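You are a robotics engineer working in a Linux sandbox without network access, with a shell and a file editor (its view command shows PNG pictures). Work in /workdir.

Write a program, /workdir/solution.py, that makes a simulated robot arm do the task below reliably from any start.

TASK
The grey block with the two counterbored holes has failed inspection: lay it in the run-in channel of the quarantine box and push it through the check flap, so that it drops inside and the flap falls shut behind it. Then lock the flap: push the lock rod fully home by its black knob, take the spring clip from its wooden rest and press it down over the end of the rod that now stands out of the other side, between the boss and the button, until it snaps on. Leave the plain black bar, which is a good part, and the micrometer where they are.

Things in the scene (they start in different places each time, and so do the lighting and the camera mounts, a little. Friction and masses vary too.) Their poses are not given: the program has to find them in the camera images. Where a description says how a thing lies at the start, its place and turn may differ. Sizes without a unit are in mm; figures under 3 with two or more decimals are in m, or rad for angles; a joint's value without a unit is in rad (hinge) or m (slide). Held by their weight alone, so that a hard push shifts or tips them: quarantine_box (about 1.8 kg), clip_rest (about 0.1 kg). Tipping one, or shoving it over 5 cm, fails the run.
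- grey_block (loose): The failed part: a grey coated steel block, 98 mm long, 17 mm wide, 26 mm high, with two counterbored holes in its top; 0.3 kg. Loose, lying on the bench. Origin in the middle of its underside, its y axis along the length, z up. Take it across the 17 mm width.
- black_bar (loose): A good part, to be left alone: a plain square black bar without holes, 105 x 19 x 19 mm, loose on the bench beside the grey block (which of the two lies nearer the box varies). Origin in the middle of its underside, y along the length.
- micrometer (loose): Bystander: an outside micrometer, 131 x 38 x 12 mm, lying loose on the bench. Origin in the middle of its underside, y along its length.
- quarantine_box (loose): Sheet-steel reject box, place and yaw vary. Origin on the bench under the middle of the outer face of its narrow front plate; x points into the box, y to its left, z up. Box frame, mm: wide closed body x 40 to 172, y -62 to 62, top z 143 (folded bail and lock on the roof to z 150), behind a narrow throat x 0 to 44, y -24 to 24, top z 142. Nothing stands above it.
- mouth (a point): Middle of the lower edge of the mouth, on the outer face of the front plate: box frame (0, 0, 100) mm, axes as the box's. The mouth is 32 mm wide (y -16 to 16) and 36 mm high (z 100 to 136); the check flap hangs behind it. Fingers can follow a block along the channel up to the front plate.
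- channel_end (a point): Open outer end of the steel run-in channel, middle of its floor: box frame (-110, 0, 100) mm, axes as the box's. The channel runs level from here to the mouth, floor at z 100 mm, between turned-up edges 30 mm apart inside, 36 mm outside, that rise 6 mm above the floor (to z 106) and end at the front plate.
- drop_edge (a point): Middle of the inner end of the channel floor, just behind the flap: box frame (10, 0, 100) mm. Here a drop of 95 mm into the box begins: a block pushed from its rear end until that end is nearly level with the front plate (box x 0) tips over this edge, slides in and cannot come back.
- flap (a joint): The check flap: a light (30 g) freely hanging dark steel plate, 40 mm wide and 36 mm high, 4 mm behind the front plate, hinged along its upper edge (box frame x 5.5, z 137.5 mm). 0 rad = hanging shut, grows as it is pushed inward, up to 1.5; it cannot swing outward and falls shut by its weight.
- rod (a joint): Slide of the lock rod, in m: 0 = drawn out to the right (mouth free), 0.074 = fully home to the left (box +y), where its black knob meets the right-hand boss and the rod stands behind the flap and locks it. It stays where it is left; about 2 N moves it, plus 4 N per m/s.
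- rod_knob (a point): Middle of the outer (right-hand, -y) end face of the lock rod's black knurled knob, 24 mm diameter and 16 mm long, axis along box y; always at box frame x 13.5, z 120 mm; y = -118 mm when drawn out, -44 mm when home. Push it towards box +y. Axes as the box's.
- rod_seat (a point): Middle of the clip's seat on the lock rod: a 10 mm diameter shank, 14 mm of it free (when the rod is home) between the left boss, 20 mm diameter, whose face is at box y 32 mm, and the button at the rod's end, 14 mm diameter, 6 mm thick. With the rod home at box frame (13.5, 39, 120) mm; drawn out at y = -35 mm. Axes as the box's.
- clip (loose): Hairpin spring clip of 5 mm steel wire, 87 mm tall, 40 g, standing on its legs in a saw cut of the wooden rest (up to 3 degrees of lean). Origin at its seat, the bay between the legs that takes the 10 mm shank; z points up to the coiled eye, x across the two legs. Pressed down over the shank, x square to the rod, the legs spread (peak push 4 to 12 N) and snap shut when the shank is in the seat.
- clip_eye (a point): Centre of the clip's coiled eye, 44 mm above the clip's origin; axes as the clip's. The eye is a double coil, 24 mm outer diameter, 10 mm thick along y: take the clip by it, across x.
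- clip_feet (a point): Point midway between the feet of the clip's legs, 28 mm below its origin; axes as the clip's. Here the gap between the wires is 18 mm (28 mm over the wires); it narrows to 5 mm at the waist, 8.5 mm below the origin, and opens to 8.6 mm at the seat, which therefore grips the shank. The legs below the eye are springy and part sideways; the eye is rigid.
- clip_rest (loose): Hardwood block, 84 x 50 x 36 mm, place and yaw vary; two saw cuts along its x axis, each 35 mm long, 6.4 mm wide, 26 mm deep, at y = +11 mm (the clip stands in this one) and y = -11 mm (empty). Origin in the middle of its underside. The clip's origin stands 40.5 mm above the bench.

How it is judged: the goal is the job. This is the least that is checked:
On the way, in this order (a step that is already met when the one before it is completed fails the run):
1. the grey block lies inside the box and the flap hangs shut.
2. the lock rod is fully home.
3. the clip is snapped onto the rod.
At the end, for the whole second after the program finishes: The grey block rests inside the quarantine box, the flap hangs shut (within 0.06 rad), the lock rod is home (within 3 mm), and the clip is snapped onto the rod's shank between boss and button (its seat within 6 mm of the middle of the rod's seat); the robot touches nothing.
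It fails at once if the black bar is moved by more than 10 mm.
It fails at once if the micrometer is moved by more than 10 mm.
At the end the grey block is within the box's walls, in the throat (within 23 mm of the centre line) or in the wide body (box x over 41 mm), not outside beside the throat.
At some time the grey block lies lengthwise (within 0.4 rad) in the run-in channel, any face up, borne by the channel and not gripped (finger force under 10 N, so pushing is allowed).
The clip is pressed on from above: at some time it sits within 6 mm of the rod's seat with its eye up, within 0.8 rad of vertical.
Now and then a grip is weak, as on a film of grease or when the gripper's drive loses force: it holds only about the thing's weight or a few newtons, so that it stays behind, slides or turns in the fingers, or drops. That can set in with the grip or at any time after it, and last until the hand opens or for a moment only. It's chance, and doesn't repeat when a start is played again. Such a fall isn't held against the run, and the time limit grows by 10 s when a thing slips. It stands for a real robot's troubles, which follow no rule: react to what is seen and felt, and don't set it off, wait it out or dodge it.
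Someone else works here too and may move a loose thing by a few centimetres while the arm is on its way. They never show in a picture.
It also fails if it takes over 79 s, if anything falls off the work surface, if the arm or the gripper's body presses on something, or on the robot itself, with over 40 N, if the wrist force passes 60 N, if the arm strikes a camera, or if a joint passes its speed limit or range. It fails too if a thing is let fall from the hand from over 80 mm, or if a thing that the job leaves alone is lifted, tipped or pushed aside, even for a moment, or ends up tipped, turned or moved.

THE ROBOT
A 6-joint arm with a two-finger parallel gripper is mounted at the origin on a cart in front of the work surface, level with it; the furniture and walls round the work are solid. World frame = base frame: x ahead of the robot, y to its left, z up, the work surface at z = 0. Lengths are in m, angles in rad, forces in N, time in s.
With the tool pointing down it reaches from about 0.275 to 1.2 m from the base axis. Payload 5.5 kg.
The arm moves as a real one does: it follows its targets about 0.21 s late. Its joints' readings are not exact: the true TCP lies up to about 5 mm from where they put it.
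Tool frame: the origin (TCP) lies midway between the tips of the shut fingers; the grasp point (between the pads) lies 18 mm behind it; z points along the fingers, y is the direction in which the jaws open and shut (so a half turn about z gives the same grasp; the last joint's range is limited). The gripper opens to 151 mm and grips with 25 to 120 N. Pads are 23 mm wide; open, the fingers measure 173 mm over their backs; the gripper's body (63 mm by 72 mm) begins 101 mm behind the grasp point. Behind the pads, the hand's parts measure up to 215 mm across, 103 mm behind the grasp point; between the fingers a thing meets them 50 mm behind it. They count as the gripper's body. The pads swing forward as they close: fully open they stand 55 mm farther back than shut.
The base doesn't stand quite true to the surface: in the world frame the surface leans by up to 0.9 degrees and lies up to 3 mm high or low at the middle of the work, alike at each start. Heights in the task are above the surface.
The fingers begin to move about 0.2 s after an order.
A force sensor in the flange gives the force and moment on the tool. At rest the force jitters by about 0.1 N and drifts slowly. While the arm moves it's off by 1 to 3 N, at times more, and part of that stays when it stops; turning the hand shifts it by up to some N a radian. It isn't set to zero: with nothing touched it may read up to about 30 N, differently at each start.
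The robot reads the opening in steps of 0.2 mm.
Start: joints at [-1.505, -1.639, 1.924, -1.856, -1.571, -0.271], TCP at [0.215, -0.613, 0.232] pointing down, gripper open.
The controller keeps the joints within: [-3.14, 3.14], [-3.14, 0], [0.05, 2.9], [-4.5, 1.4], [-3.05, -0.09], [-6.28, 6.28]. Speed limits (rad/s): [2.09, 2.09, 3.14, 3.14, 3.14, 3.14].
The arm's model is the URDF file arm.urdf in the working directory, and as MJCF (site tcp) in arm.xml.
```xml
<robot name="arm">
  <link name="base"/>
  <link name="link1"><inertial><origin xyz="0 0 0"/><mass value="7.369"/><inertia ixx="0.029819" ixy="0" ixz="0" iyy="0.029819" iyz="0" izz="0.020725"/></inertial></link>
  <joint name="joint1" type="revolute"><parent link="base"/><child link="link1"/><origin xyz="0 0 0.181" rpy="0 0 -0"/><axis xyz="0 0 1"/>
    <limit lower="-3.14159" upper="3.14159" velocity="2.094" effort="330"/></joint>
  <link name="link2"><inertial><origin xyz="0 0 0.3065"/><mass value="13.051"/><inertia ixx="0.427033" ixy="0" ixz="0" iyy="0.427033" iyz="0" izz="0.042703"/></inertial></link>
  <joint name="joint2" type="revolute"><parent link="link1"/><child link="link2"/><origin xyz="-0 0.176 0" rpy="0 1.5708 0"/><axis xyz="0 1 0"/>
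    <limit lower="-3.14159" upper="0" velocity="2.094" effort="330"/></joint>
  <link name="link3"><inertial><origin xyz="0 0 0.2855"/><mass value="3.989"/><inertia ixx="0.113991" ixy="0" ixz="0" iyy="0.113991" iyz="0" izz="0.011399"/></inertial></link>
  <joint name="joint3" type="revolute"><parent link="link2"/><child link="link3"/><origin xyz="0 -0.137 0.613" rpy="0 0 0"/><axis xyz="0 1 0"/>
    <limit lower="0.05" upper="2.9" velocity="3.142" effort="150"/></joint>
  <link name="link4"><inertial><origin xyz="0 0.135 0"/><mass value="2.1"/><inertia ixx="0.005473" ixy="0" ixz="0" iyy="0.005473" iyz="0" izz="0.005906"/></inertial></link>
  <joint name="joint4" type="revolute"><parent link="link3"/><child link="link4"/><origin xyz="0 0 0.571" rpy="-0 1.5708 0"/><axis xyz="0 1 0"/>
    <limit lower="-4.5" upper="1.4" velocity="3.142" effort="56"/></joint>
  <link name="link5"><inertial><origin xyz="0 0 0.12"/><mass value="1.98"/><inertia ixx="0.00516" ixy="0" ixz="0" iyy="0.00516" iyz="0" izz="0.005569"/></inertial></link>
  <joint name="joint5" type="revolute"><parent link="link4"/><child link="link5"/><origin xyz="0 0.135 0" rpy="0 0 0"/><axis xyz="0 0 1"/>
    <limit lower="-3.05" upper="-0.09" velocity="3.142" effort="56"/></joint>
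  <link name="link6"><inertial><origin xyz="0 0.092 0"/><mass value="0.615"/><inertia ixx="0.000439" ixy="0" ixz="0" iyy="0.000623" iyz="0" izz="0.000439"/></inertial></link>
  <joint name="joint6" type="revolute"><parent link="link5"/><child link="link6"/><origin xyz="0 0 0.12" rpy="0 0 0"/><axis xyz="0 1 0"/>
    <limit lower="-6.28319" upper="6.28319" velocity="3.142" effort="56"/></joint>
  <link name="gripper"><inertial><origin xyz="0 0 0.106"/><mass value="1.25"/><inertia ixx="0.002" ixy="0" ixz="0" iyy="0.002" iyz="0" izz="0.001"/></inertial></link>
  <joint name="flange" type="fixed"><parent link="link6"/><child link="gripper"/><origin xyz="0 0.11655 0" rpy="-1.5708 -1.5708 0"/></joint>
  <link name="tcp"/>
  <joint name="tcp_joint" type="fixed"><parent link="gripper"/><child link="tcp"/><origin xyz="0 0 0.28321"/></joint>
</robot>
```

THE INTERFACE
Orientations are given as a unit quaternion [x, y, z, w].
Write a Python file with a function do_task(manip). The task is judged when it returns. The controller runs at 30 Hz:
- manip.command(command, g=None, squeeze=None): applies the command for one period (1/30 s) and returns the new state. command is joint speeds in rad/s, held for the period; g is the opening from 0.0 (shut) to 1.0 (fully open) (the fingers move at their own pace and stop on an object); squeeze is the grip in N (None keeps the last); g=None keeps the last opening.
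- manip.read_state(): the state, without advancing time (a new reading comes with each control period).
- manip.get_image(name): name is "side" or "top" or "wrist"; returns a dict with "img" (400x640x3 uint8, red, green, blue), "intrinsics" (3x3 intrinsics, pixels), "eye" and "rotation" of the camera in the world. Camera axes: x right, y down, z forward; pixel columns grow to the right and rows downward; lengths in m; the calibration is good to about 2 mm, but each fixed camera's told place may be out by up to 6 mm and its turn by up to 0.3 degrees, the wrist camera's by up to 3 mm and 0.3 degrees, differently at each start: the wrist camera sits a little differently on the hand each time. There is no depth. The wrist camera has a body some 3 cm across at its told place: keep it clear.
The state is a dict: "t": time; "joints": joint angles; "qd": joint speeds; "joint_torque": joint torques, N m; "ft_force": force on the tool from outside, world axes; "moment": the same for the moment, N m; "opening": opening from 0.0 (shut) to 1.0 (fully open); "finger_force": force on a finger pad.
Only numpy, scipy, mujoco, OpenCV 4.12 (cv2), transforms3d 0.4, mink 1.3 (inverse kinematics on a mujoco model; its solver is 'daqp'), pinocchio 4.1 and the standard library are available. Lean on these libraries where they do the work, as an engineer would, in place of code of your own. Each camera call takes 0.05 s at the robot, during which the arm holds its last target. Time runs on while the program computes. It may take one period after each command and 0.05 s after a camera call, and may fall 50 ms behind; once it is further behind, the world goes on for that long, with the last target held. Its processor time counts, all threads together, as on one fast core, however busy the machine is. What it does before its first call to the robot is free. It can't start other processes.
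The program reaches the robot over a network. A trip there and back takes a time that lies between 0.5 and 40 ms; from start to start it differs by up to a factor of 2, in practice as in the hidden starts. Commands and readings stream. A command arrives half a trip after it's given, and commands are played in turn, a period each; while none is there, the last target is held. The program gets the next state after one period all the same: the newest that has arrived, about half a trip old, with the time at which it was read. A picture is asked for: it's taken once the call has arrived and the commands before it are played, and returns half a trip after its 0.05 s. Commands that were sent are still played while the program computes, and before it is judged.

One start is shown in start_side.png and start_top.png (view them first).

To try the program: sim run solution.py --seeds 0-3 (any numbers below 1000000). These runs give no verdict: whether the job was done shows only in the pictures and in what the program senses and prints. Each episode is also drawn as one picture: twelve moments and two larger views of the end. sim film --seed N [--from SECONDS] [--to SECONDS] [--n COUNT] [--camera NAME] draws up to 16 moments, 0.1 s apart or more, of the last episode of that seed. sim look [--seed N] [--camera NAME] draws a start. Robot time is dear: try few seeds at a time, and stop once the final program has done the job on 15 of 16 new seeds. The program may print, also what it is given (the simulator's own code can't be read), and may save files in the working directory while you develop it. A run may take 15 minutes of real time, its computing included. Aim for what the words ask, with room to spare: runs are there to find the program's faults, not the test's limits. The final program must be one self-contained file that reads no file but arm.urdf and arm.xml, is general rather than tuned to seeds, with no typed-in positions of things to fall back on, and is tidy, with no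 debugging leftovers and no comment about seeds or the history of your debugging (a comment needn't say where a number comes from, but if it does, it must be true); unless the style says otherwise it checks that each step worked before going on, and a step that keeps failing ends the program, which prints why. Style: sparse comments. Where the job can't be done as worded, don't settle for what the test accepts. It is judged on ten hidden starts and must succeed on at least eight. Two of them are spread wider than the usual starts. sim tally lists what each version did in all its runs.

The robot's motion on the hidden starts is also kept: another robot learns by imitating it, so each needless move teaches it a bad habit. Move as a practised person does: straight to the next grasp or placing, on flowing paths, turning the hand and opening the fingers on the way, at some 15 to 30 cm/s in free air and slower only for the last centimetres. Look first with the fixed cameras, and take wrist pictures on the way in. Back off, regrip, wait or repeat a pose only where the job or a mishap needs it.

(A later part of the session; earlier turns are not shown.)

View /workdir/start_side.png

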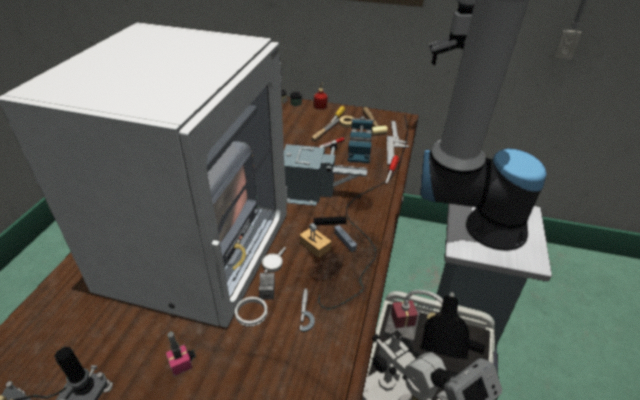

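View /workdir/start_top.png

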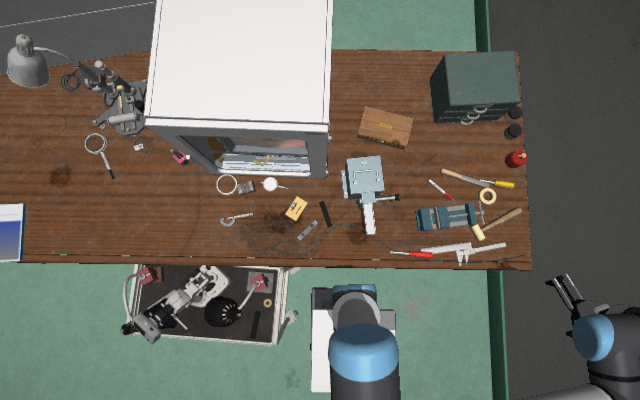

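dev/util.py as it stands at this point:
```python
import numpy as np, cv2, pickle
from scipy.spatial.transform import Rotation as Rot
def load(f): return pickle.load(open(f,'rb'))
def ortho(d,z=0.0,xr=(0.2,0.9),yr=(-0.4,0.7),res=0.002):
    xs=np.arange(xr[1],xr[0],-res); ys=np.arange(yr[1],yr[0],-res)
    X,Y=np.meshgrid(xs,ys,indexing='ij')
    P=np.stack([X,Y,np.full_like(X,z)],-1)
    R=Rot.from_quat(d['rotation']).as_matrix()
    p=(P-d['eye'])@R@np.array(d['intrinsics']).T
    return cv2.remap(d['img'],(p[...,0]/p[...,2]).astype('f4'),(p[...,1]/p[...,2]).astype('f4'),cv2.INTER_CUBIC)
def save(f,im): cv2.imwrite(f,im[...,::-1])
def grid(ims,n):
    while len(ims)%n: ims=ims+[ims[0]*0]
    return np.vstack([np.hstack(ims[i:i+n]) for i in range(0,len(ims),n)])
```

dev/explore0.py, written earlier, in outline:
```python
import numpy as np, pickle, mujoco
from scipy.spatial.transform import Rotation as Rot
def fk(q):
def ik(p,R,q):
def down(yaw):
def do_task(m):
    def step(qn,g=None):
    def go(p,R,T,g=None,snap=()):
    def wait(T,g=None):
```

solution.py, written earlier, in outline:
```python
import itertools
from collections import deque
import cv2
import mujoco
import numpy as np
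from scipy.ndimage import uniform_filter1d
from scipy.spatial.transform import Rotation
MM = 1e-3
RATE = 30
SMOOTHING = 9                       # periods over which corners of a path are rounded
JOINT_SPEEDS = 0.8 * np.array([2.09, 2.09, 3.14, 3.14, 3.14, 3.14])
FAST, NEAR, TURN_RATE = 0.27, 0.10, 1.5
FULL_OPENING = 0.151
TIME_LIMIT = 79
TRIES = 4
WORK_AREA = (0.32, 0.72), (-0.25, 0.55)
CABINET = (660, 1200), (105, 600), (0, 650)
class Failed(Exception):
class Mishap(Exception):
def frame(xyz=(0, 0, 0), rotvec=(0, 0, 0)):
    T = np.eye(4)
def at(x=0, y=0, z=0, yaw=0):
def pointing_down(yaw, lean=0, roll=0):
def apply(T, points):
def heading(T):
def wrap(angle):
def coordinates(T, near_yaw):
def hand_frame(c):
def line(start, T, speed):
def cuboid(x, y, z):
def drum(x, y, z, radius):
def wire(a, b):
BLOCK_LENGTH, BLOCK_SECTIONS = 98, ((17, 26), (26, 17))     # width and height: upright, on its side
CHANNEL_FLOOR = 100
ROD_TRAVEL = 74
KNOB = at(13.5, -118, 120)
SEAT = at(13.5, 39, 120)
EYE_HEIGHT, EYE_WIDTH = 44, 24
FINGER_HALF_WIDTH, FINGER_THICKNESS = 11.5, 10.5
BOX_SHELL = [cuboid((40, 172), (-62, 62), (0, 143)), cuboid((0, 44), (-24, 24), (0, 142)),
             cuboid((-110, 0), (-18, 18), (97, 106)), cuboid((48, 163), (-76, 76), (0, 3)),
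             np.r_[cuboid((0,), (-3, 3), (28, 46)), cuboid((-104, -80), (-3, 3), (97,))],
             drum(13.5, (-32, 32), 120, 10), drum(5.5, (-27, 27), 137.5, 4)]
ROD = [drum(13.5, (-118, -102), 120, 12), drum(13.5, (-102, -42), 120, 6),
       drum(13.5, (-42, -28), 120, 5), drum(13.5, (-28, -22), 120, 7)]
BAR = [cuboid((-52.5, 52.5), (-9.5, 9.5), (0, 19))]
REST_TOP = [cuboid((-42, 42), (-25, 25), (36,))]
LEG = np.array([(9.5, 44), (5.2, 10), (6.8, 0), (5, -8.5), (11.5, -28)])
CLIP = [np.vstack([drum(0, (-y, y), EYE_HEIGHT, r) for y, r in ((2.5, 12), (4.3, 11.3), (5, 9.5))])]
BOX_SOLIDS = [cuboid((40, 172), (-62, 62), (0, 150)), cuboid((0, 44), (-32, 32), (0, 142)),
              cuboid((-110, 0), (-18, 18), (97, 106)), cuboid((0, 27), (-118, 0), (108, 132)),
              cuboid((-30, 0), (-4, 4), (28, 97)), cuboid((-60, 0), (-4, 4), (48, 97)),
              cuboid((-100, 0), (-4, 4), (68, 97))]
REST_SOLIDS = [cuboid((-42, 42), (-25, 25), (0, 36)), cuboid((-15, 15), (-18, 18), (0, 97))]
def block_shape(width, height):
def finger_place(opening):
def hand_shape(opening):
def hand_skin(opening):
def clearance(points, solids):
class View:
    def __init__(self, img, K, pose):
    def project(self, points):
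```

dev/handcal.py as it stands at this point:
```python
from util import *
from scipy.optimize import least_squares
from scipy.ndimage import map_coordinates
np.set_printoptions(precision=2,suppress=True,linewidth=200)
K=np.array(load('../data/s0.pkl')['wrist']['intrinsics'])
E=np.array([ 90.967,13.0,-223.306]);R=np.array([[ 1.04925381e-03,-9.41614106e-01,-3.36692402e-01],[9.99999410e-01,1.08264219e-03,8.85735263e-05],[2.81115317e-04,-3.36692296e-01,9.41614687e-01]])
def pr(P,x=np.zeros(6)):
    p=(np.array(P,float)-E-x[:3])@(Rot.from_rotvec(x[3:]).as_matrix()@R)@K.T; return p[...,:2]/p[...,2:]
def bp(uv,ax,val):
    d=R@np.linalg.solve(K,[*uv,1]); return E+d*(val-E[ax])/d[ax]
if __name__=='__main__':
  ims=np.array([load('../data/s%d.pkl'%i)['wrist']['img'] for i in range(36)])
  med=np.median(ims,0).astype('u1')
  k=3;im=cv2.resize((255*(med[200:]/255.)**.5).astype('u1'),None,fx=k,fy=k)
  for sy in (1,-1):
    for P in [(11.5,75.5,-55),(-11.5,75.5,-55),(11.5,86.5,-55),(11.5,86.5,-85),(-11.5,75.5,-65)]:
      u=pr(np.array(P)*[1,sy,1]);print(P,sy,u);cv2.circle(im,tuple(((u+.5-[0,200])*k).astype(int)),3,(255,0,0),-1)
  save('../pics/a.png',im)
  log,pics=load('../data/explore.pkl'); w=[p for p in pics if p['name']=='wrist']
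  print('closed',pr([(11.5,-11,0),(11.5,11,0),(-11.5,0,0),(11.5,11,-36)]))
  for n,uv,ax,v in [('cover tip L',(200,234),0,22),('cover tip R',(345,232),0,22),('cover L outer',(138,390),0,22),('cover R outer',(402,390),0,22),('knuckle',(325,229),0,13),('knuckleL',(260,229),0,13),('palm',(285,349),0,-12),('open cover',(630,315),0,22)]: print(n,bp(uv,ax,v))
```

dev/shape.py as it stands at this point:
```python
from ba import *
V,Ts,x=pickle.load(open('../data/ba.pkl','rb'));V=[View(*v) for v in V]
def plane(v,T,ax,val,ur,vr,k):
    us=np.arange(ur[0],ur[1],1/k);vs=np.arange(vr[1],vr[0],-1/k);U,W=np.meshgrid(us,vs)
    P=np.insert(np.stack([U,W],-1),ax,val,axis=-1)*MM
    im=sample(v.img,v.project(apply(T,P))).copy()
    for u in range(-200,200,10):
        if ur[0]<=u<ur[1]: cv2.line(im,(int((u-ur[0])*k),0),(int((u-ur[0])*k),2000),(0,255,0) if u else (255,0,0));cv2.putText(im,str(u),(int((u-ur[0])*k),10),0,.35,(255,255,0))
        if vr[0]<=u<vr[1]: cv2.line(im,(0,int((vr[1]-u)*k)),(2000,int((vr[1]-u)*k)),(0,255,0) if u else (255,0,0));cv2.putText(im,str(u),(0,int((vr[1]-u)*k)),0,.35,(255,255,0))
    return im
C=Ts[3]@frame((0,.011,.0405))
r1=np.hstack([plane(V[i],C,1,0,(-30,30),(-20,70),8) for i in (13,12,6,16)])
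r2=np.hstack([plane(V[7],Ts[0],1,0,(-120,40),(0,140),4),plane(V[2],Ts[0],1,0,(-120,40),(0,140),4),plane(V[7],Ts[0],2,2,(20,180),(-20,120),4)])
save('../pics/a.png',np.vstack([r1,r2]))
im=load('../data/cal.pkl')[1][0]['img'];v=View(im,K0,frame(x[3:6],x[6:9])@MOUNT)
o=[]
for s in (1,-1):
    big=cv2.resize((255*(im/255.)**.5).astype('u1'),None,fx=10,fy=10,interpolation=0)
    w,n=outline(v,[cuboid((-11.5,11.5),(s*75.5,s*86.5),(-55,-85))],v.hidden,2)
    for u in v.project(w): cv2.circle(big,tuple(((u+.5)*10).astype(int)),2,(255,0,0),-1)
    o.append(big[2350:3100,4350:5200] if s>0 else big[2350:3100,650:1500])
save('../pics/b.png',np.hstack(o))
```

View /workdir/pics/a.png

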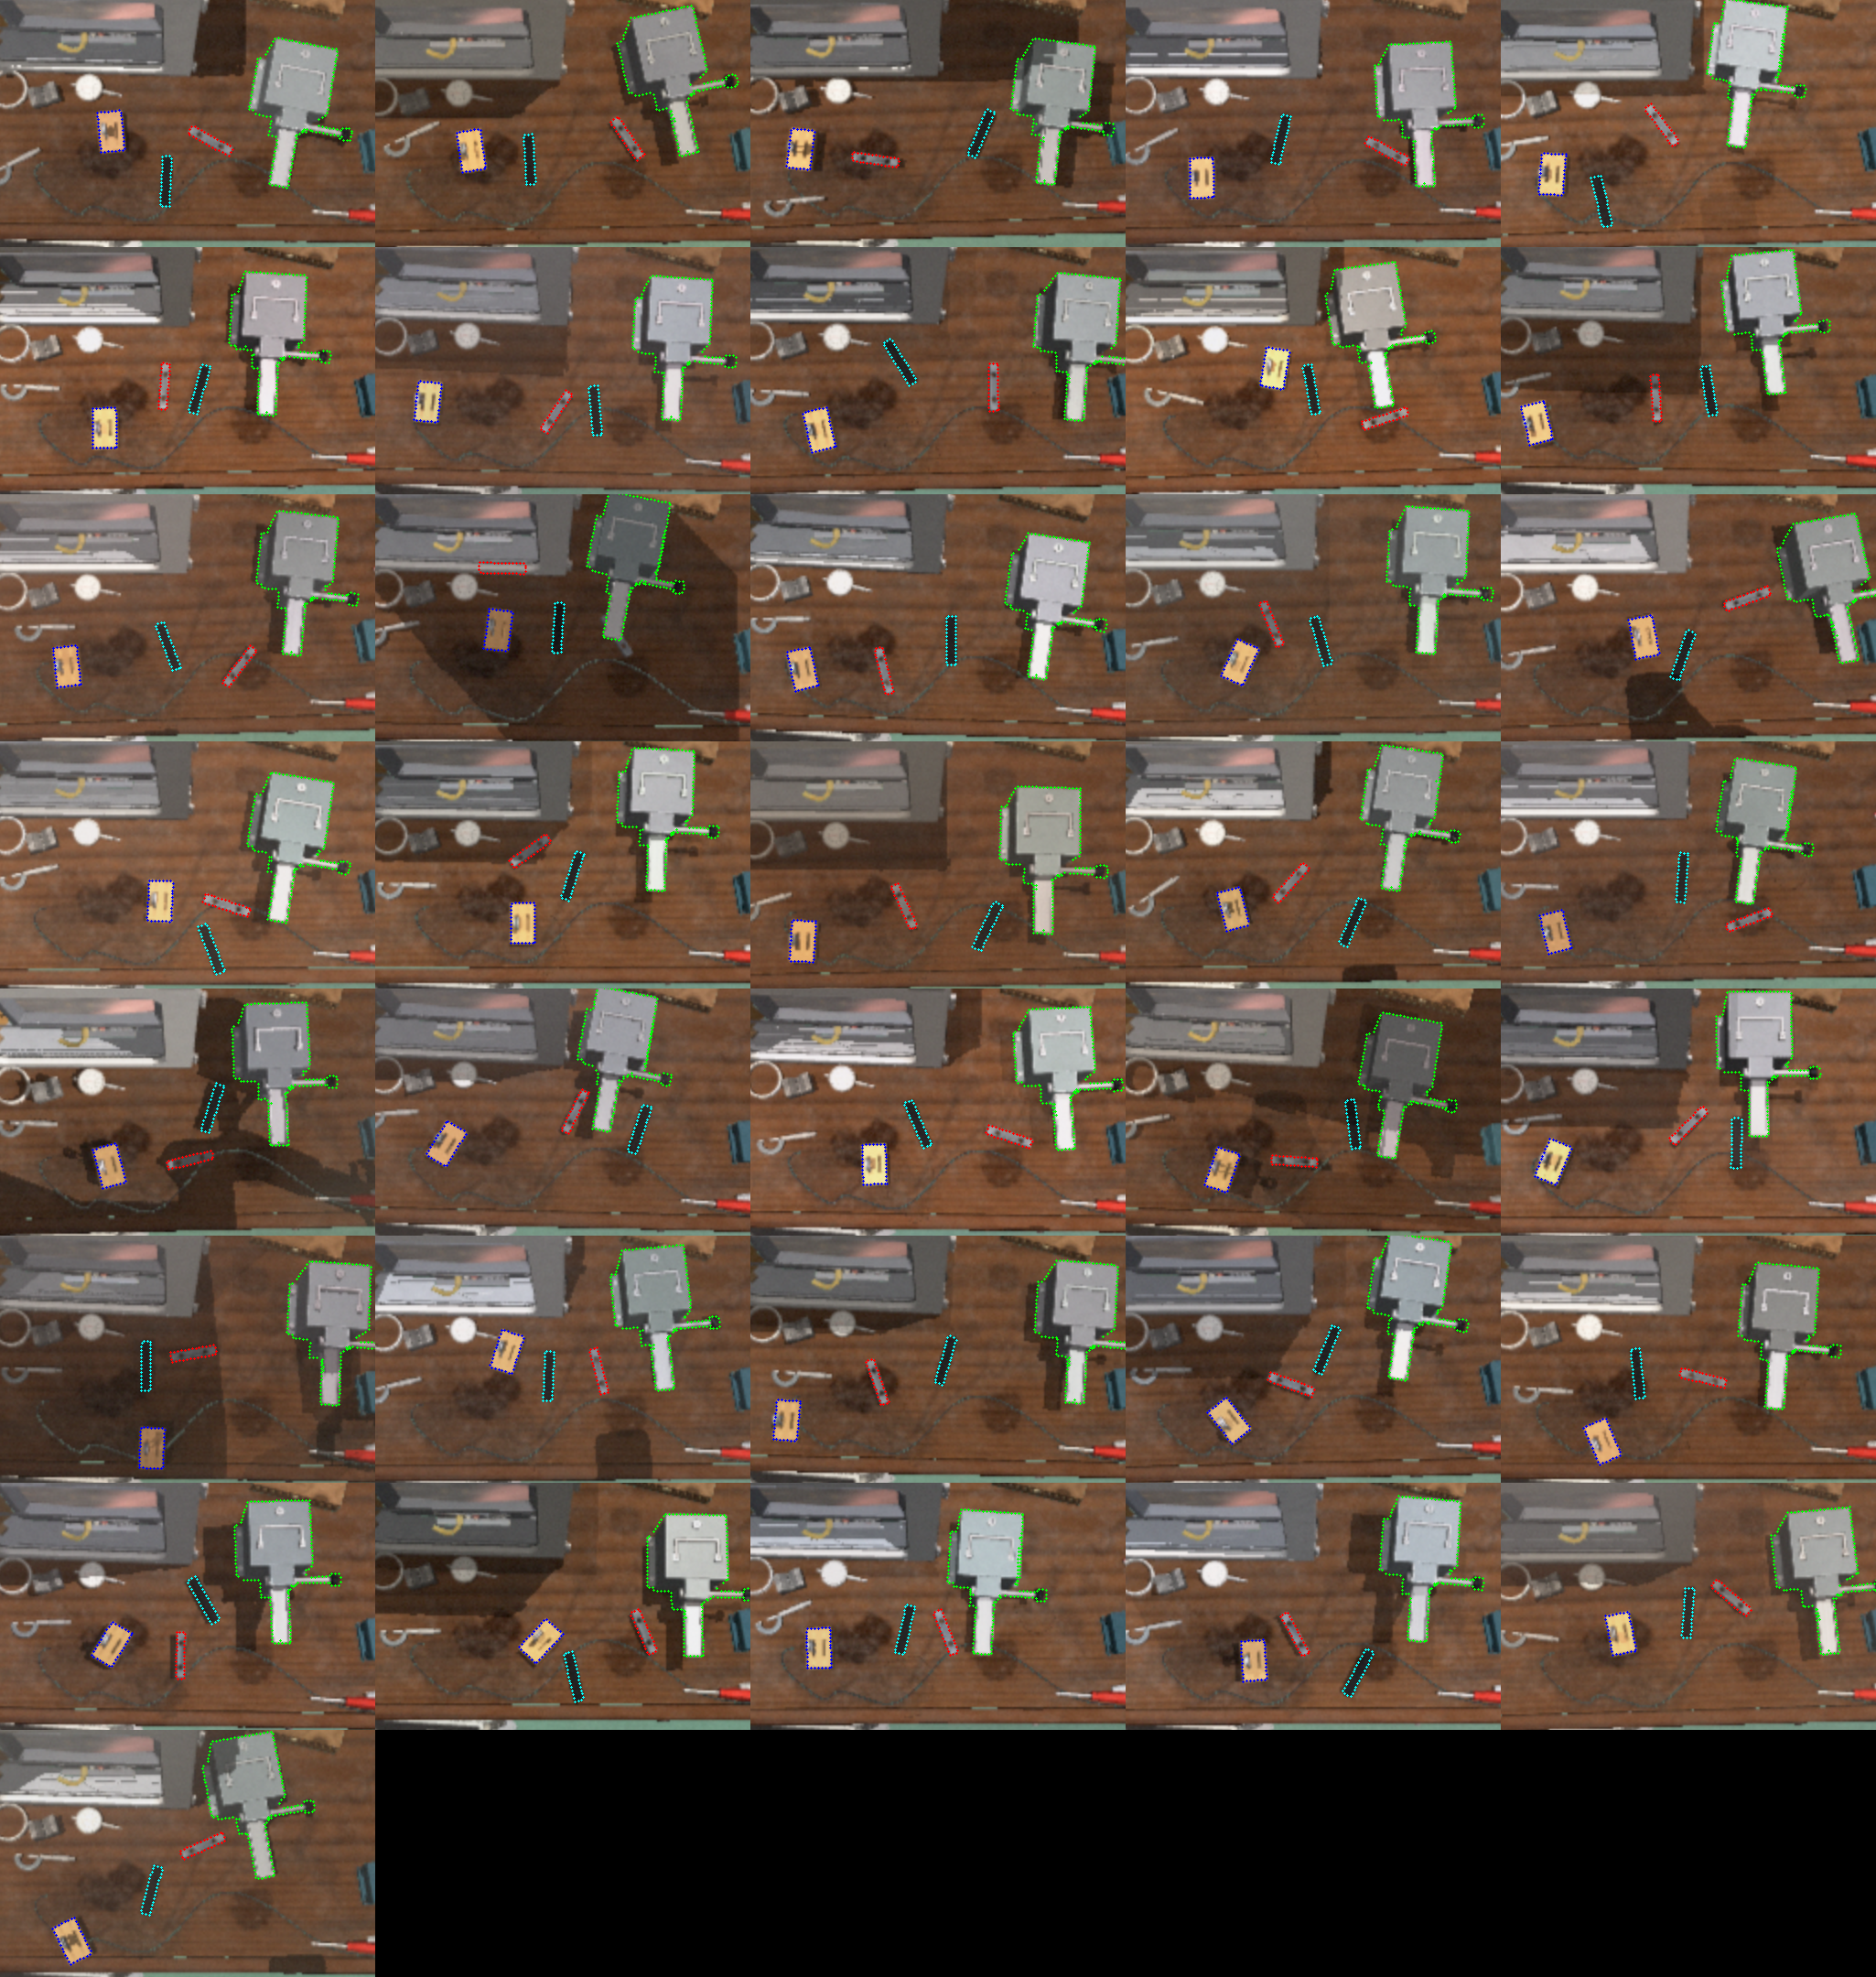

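```bash
cd /workdir; cat > dev/run.py <<'E'
import sys,pickle,time,traceback,importlib.util,numpy as np
spec=importlib.util.spec_from_file_location('solution','/workdir/solution.py');S=importlib.util.module_from_spec(spec);spec.loader.exec_module(S)
LOG=dict(steps=[],pics=[],fits=[],marks=[])
class Rec:
    def __init__(s,m): s.m=m;s.t=0
    def read_state(s): return s.m.read_state()
    def command(s,c,g=None,squeeze=None):
        st=s.m.command(c,g=g,squeeze=squeeze);s.t=st['t'];LOG['steps'].append((np.array(c),g,st));return st
    def get_image(s,n):
        d=s.m.get_image(n);LOG['pics'].append((n,s.t,d));return d
_init=S.Fit.__init__
def init(self,view,parts,look,T,*a,**k):
    _init(self,view,parts,look,T,*a,**k)
    i=[j for j,p in enumerate(LOG['pics']) if p[2]['img'] is view.img][0]
    LOG['fits'].append(dict(i=i,cam=view.pose.copy(),hand=view.hand,hid=np.packbits(view.hidden),parts=parts,look=look.__name__,T0=T,T=self.pose,share=self.share,count=self.count,cov=self.covariance))
S.Fit.__init__=init
def do_task(m,hook=None):
    r=Rec(m)
    if hook: hook(S,r)
    try: S.do_task(r)
    except Exception: traceback.print_exc(file=sys.stdout)
    top=LOG['pics'][1][2]
    r.get_image('wrist');r.get_image('side')
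    pickle.dump(LOG,open('/workdir/data/run_%d.pkl'%time.time_ns(),'wb'))
E
cat > dev/go.sh <<'E'
#!/bin/bash
cd /workdir; prog=${PROG:-dev/run.py}
for s in "$@"; do rm -f data/run_*; sim run $prog --seeds $s | grep -v '^1 run'; mv data/run_*.pkl data/r$s.pkl; done
E
chmod +x dev/go.sh
cat > dev/show.py <<'E'
import sys,os; sys.path.insert(0,'/workdir'); os.chdir('/workdir')
from util import *
import solution as S, mujoco
np.set_printoptions(precision=1,suppress=True,linewidth=200)
L=load('data/r%s.pkl'%sys.argv[1]);mode=sys.argv[2] if len(sys.argv)>2 else 'all'
M=mujoco.MjModel.from_xml_path('arm.xml');D=mujoco.MjData(M)
def fk(q):
    D.qpos[:]=q;mujoco.mj_kinematics(M,D);T=np.eye(4);T[:3,:3]=D.site_xmat[0].reshape(3,3);T[:3,3]=D.site_xpos[0];return T
def eul(T): return np.degrees(Rot.from_matrix(T[:3,:3]).as_euler('ZYX'))
ims=[]
for i,(n,t,d) in enumerate(L['pics']):
    k=2;im=cv2.resize(d['img'],None,fx=k,fy=k,interpolation=cv2.INTER_CUBIC)
    for f in L['fits']:
        if f['i']!=i: continue
        v=S.View(d['img'],d['intrinsics'],f['cam']);v.hidden=np.unpackbits(f['hid']).reshape(400,640)
        p,nn=S.outline(v,f['parts'],f['T'],3)
        for u in v.project(S.apply(f['T'],p)): cv2.circle(im,tuple(((u+.5)*k).astype(int)),1,(0,255,0) if f['share']>.6 else (255,0,0),-1)
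        if n=='wrist' and 'q' not in mode:
            ex='' if f['hand'] is None else 'inhand %s %s'%((np.linalg.inv(f['hand'])@f['T'])[:3,3]*1e3,eul(np.linalg.inv(f['hand'])@f['T']))
            print(i,'%.1f'%t,f['look'],len(f['parts']),'%.2f'%f['share'],f['count'],f['T'][:3,3]*1e3,eul(f['T']),ex if f['hand'] is not None and np.linalg.norm(f['hand'][:3,3]-f['T'][:3,3])<.05 else '')
    ims.append(im)
sel=[int(a) for a in sys.argv[3].split(',')] if len(sys.argv)>3 else range(2,len(ims))
if 'z' in mode: out=[cv2.resize(ims[i][280:600,440:760],None,fx=2,fy=2) for i in sel];nc=3
elif len(sel)<=6: out=[cv2.resize(ims[i],None,fx=.75,fy=.75,interpolation=cv2.INTER_AREA) for i in sel];nc=2
else: out=[cv2.resize(ims[i],None,fx=.39,fy=.39,interpolation=cv2.INTER_AREA) for i in sel];nc=4
for o,i in zip(out,sel): cv2.putText(o,'%d t=%.1f'%(i,L['pics'][i][1]),(5,18),0,.6,(255,255,0),2)
save('pics/a.png',grid(out,nc))
t=np.array([s[2]['t'] for s in L['steps']]);H=np.array([fk(s[2]['joints']) for s in L['steps']]);F=np.array([s[2]['ft_force'] for s in L['steps']])
b=H[0,:3,:3].T@F[0];F=F-H[:,:3,:3]@b;o=np.array([s[2]['opening'] for s in L['steps']])*151;ff=np.array([s[2]['finger_force'] for s in L['steps']])
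sp=np.r_[0,np.linalg.norm(np.diff(H[:,:3,3],axis=0),axis=1)/np.diff(t).clip(.01)]
W=1900;P=np.full((1000,W,3),255,'u1')
def pl(row,ys,lo,hi,name):
    for g in np.linspace(lo,hi,5):
        y=int(row*250+240-(g-lo)/(hi-lo)*230);cv2.line(P,(0,y),(W,y),(220,220,220));cv2.putText(P,'%g'%g,(0,y),0,.4,(0,0,0))
    for y,c in zip(ys,((255,0,0),(0,160,0),(0,0,255))): cv2.polylines(P,[np.c_[t/t[-1]*W,row*250+240-(np.clip(y,lo,hi)-lo)/(hi-lo)*230].astype('i4')],False,c)
    cv2.putText(P,name,(40,row*250+20),0,.5,(0,0,0))
for s in range(int(t[-1])+1): cv2.line(P,(int(s/t[-1]*W),0),(int(s/t[-1]*W),1000),(235,235,235));cv2.putText(P,str(s),(int(s/t[-1]*W),998),0,.4,(0,0,0))
pl(0,F.T,-20,20,'force');pl(1,[sp],0,.4,'speed');pl(2,[o,ff],0,120,'opening, finger force');pl(3,[H[:,2,3]*1e3],0,240,'z')
save('pics/b.png',P)
E
time dev/go.sh 0; cd dev; python3 show.py 0
```

View /workdir/pics/a.png

View /workdir/pics/b.png

```text
seed 0: ran (7.16 s, 0.55 s of it while the program computed)
  peaks (forces smoothed over 0.04 s; joint_speed as a share of its limit): {'wrist_N': 38.51, 'joint_speed': 0.28}
  printed:
    Stopped: the hand met something in its way.
seed 0 drawn, picture: /workdir/pics/film_41_0.png
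0 0.0 dark 2 0.91 150 [ -2.    0.4 -56.2] [-0.2  0.   0. ] 
2 2.8 steel 11 0.64 195 [535.1 -76.5  -1.3] [-11.5  -0.4  -0. ] 
2 2.8 steel 11 0.64 192 [535.1 -76.5  -1.3] [-11.5  -0.4  -0. ] 
2 2.8 steel 11 0.59 186 [535.4 -75.5  -1.4] [-12.   -0.1  -0.6] 
2 2.8 grey 1 0.68 15 [523.3  74.4  -0.2] [63.5 -0.   0. ] 
2 2.8 grey 1 0.68 15 [523.1  74.7  -0.3] [64. -0.  0.] 
2 2.8 grey 1 0.45 16 [499.1  22.9   0. ] [65.3  0.  -0. ] 
3 3.6 steel 11 0.81 334 [534.6 -75.8  -0.9] [-11.4  -0.3  -0. ] 
3 3.6 grey 1 0.89 43 [524.5  75.   -1. ] [61.1  0.   0. ] 
4 4.1 steel 11 0.88 151 [534.  -74.9  -0.9] [-11.4  -0.2   0.1] 
4 4.1 grey 1 0.95 84 [524.   75.5  -0.8] [61.1  0.   0.1] 
5 4.6 steel 11 0.81 136 [533.7 -74.7  -0.7] [-11.3  -0.2   0. ] 
5 4.6 grey 1 0.96 101 [523.7  75.6  -0.8] [61.  0.  0.] 

real	0m13.396s
user	0m0.036s
sys	0m0.005s
```

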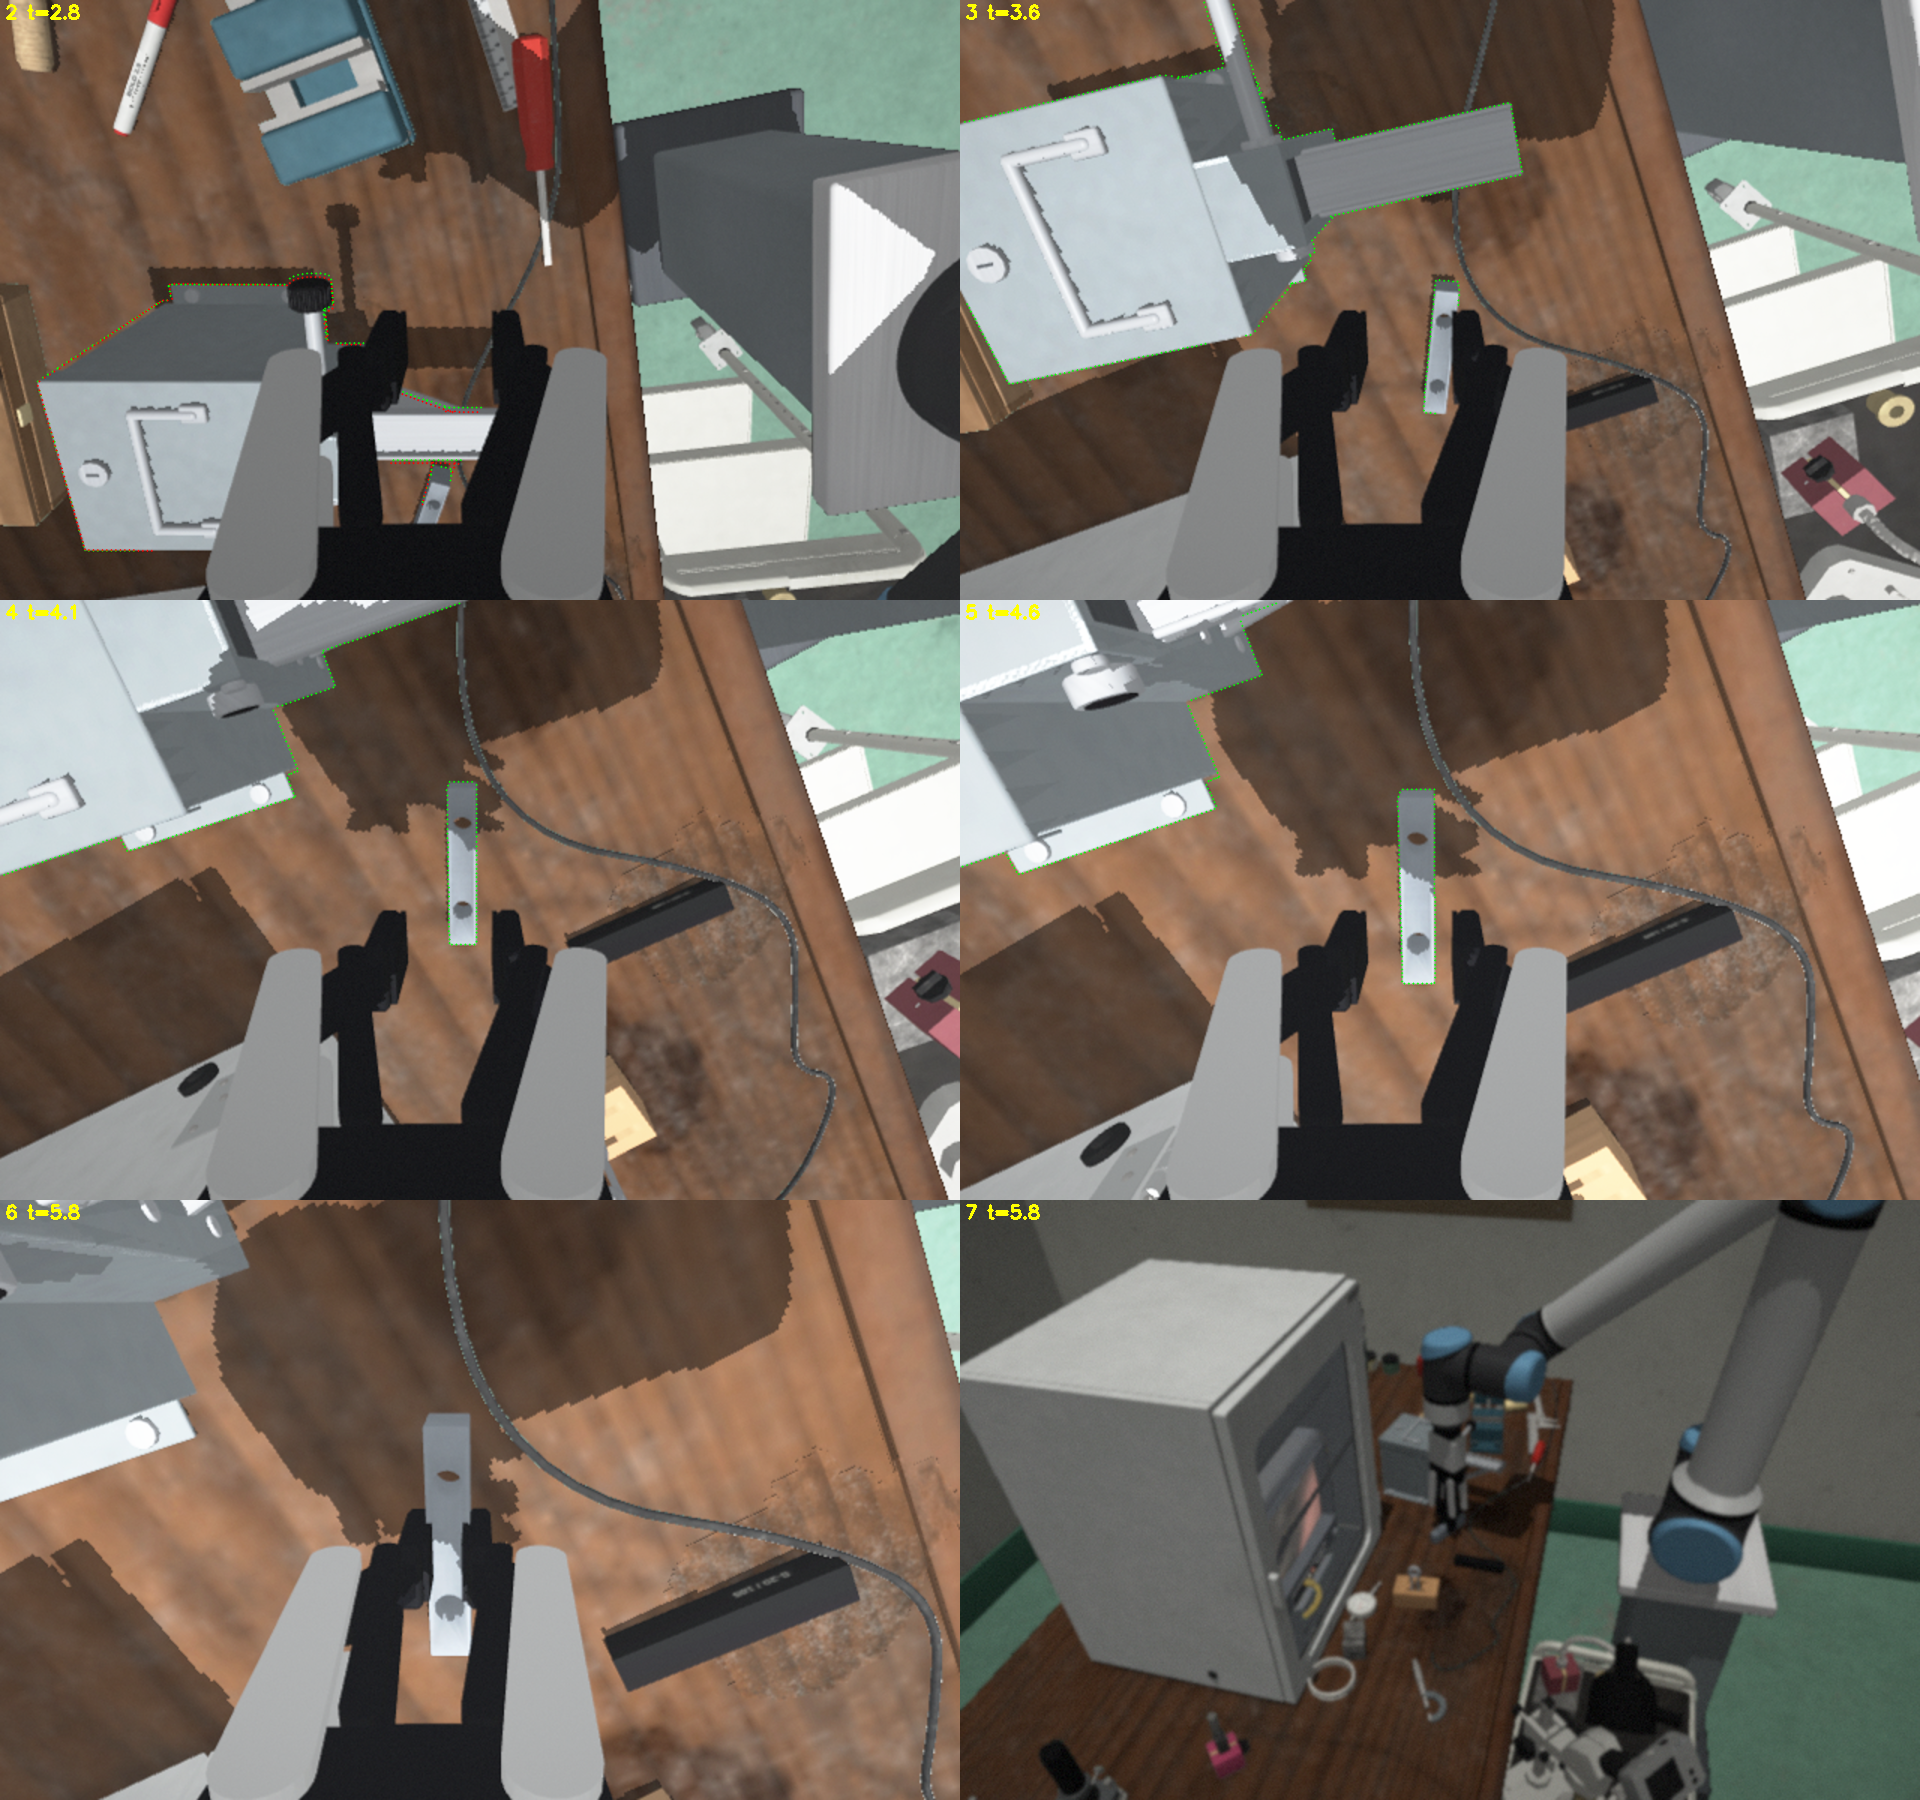

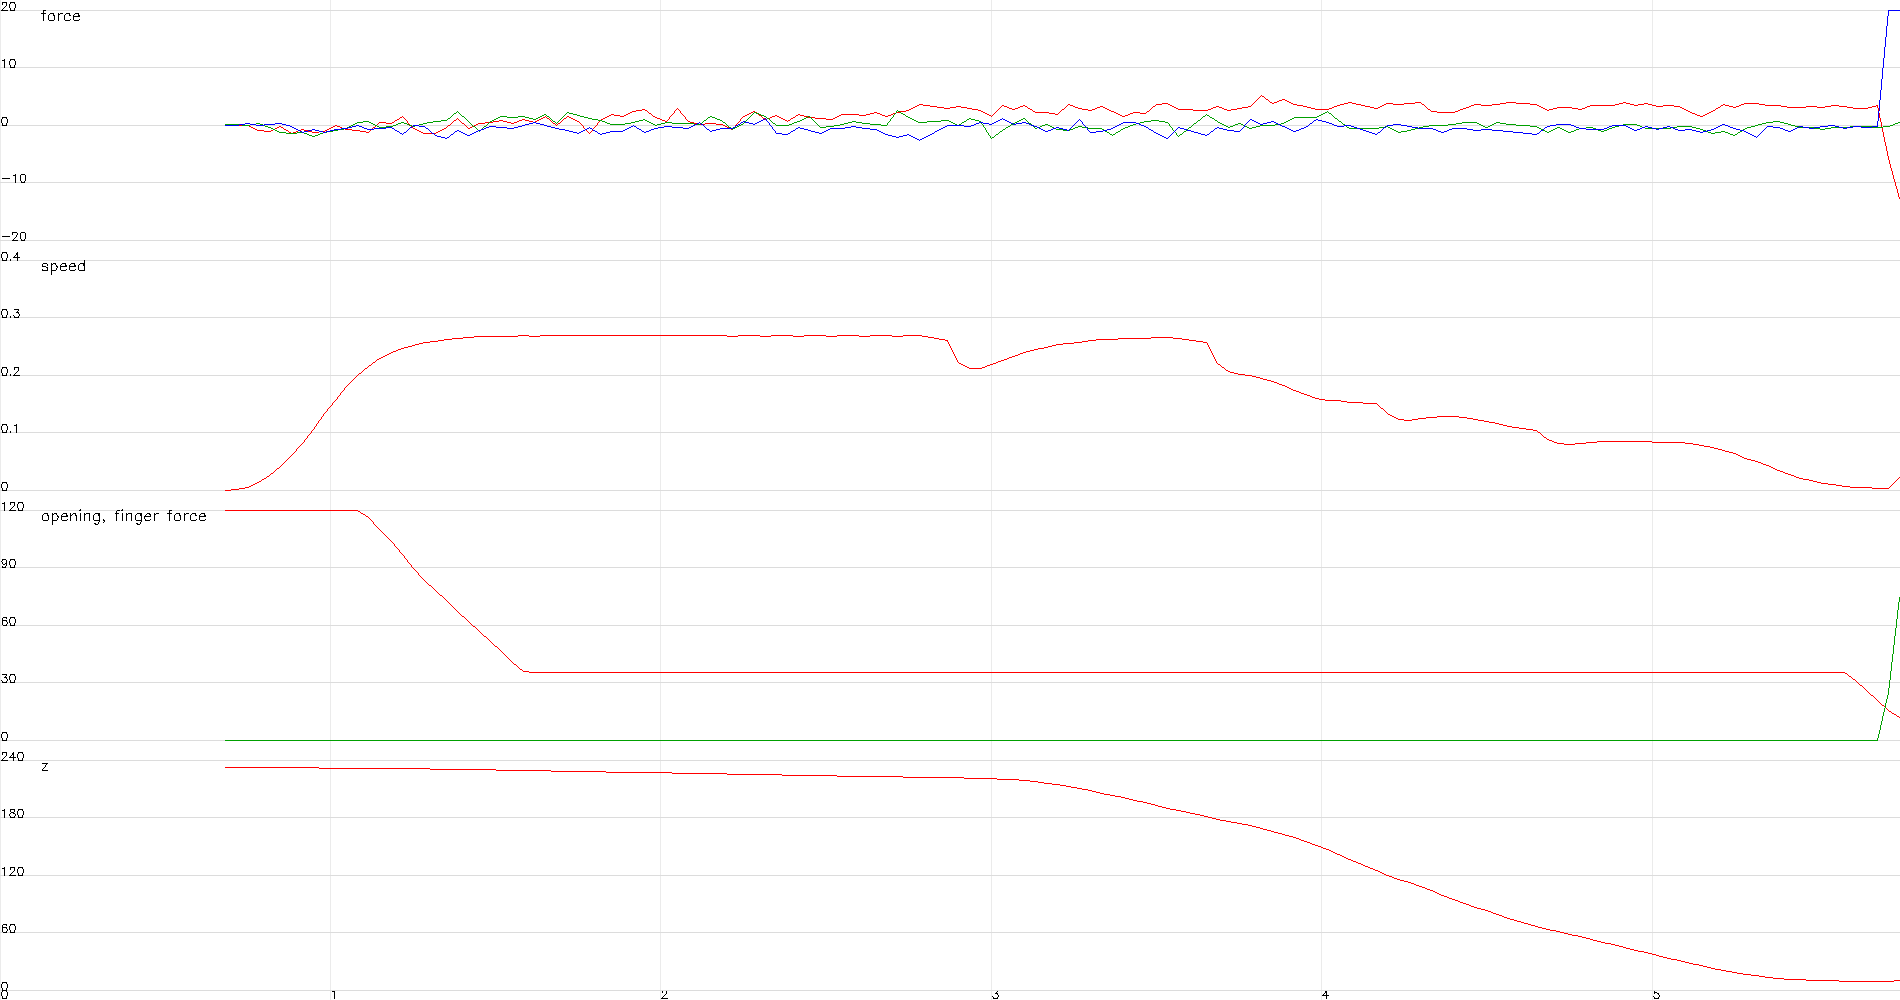

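```bash
cd /workdir/dev; cat > steps.py <<'E'
import sys,os; os.chdir('/workdir')
from util import *
import explore0 as ex
np.set_printoptions(precision=1,suppress=True,linewidth=200,floatmode='fixed')
L=load('data/r%s.pkl'%sys.argv[1]);a,b=map(float,sys.argv[2:4]);k=int(sys.argv[4]) if len(sys.argv)>4 else 1
s0=L['steps'][0][2];bias=ex.fk(s0['joints'])[1].T@s0['ft_force'];q=s0['joints'].copy()
for i,(c,g,s) in enumerate(L['steps']):
    q=q+c/30
    if a<=s['t']<=b and i%k==0:
        p,R=ex.fk(s['joints']);print('%.2f'%s['t'],p*1e3,(ex.fk(q)[0]-p)*1e3,'F',s['ft_force']-R@bias,'M',s['moment']*100,'g %.1f o %.1f ff %.0f'%(g*151,s['opening']*151,s['finger_force']))
E
python3 steps.py 0 5.4 6
```

```text
5.42 [523.6  75.6  11.5] [ 0.1  0.0 -2.8] F [ 3.0  0.1 -1.1] M [  7.8 -22.8   5.3] g 0.0 o 35.0 ff 0
5.45 [523.6  75.6  10.8] [ 0.1  0.0 -2.1] F [ 3.1 -0.5 -0.3] M [  6.3 -25.6   5.9] g 0.0 o 35.0 ff 0
5.48 [523.6  75.6  10.3] [ 0.1 -0.0 -1.5] F [ 3.2 -0.5 -0.6] M [  7.6 -24.3   5.6] g 0.0 o 35.0 ff 0
5.52 [523.6  75.6   9.9] [ 0.1 -0.0 -1.2] F [ 3.0 -0.9 -0.3] M [  6.4 -24.7   5.2] g 0.0 o 35.0 ff 0
5.55 [523.6  75.6   9.6] [ 0.1 -0.0 -0.9] F [ 3.4 -0.4 -0.0] M [  7.6 -24.2   4.6] g 0.0 o 35.0 ff 0
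5.58 [523.6  75.6   9.3] [ 0.0 -0.0 -0.6] F [ 3.2 -0.5 -0.6] M [  7.1 -25.5   5.1] g 0.0 o 35.0 ff 0
5.62 [523.6  75.6   9.2] [ 0.0 -0.0 -0.5] F [ 2.9 -0.2 -0.3] M [  7.2 -23.3   5.3] g 0.0 o 31.1 ff 0
5.65 [523.6  75.6   9.1] [ 0.0 -0.0 -0.3] F [ 2.8 -0.2 -0.4] M [  7.7 -24.6   5.6] g 0.0 o 26.0 ff 0
5.68 [523.7  75.6   9.0] [ 0.0 -0.0 -0.3] F [ 3.4 -0.4 -0.3] M [  6.1 -23.8   5.2] g 0.0 o 20.7 ff 0
5.72 [523.6  75.7   8.9] [ 0.0 -0.0 -0.2] F [-5.8 -0.3 40.4] M [ 31.3 385.5   8.8] g 0.0 o 15.7 ff 25
5.75 [524.2  75.5   9.5] [-0.5  0.1 -0.8] F [-13.4   0.4  45.4] M [ 67.1 661.0   8.6] g 0.0 o 11.8 ff 79
```

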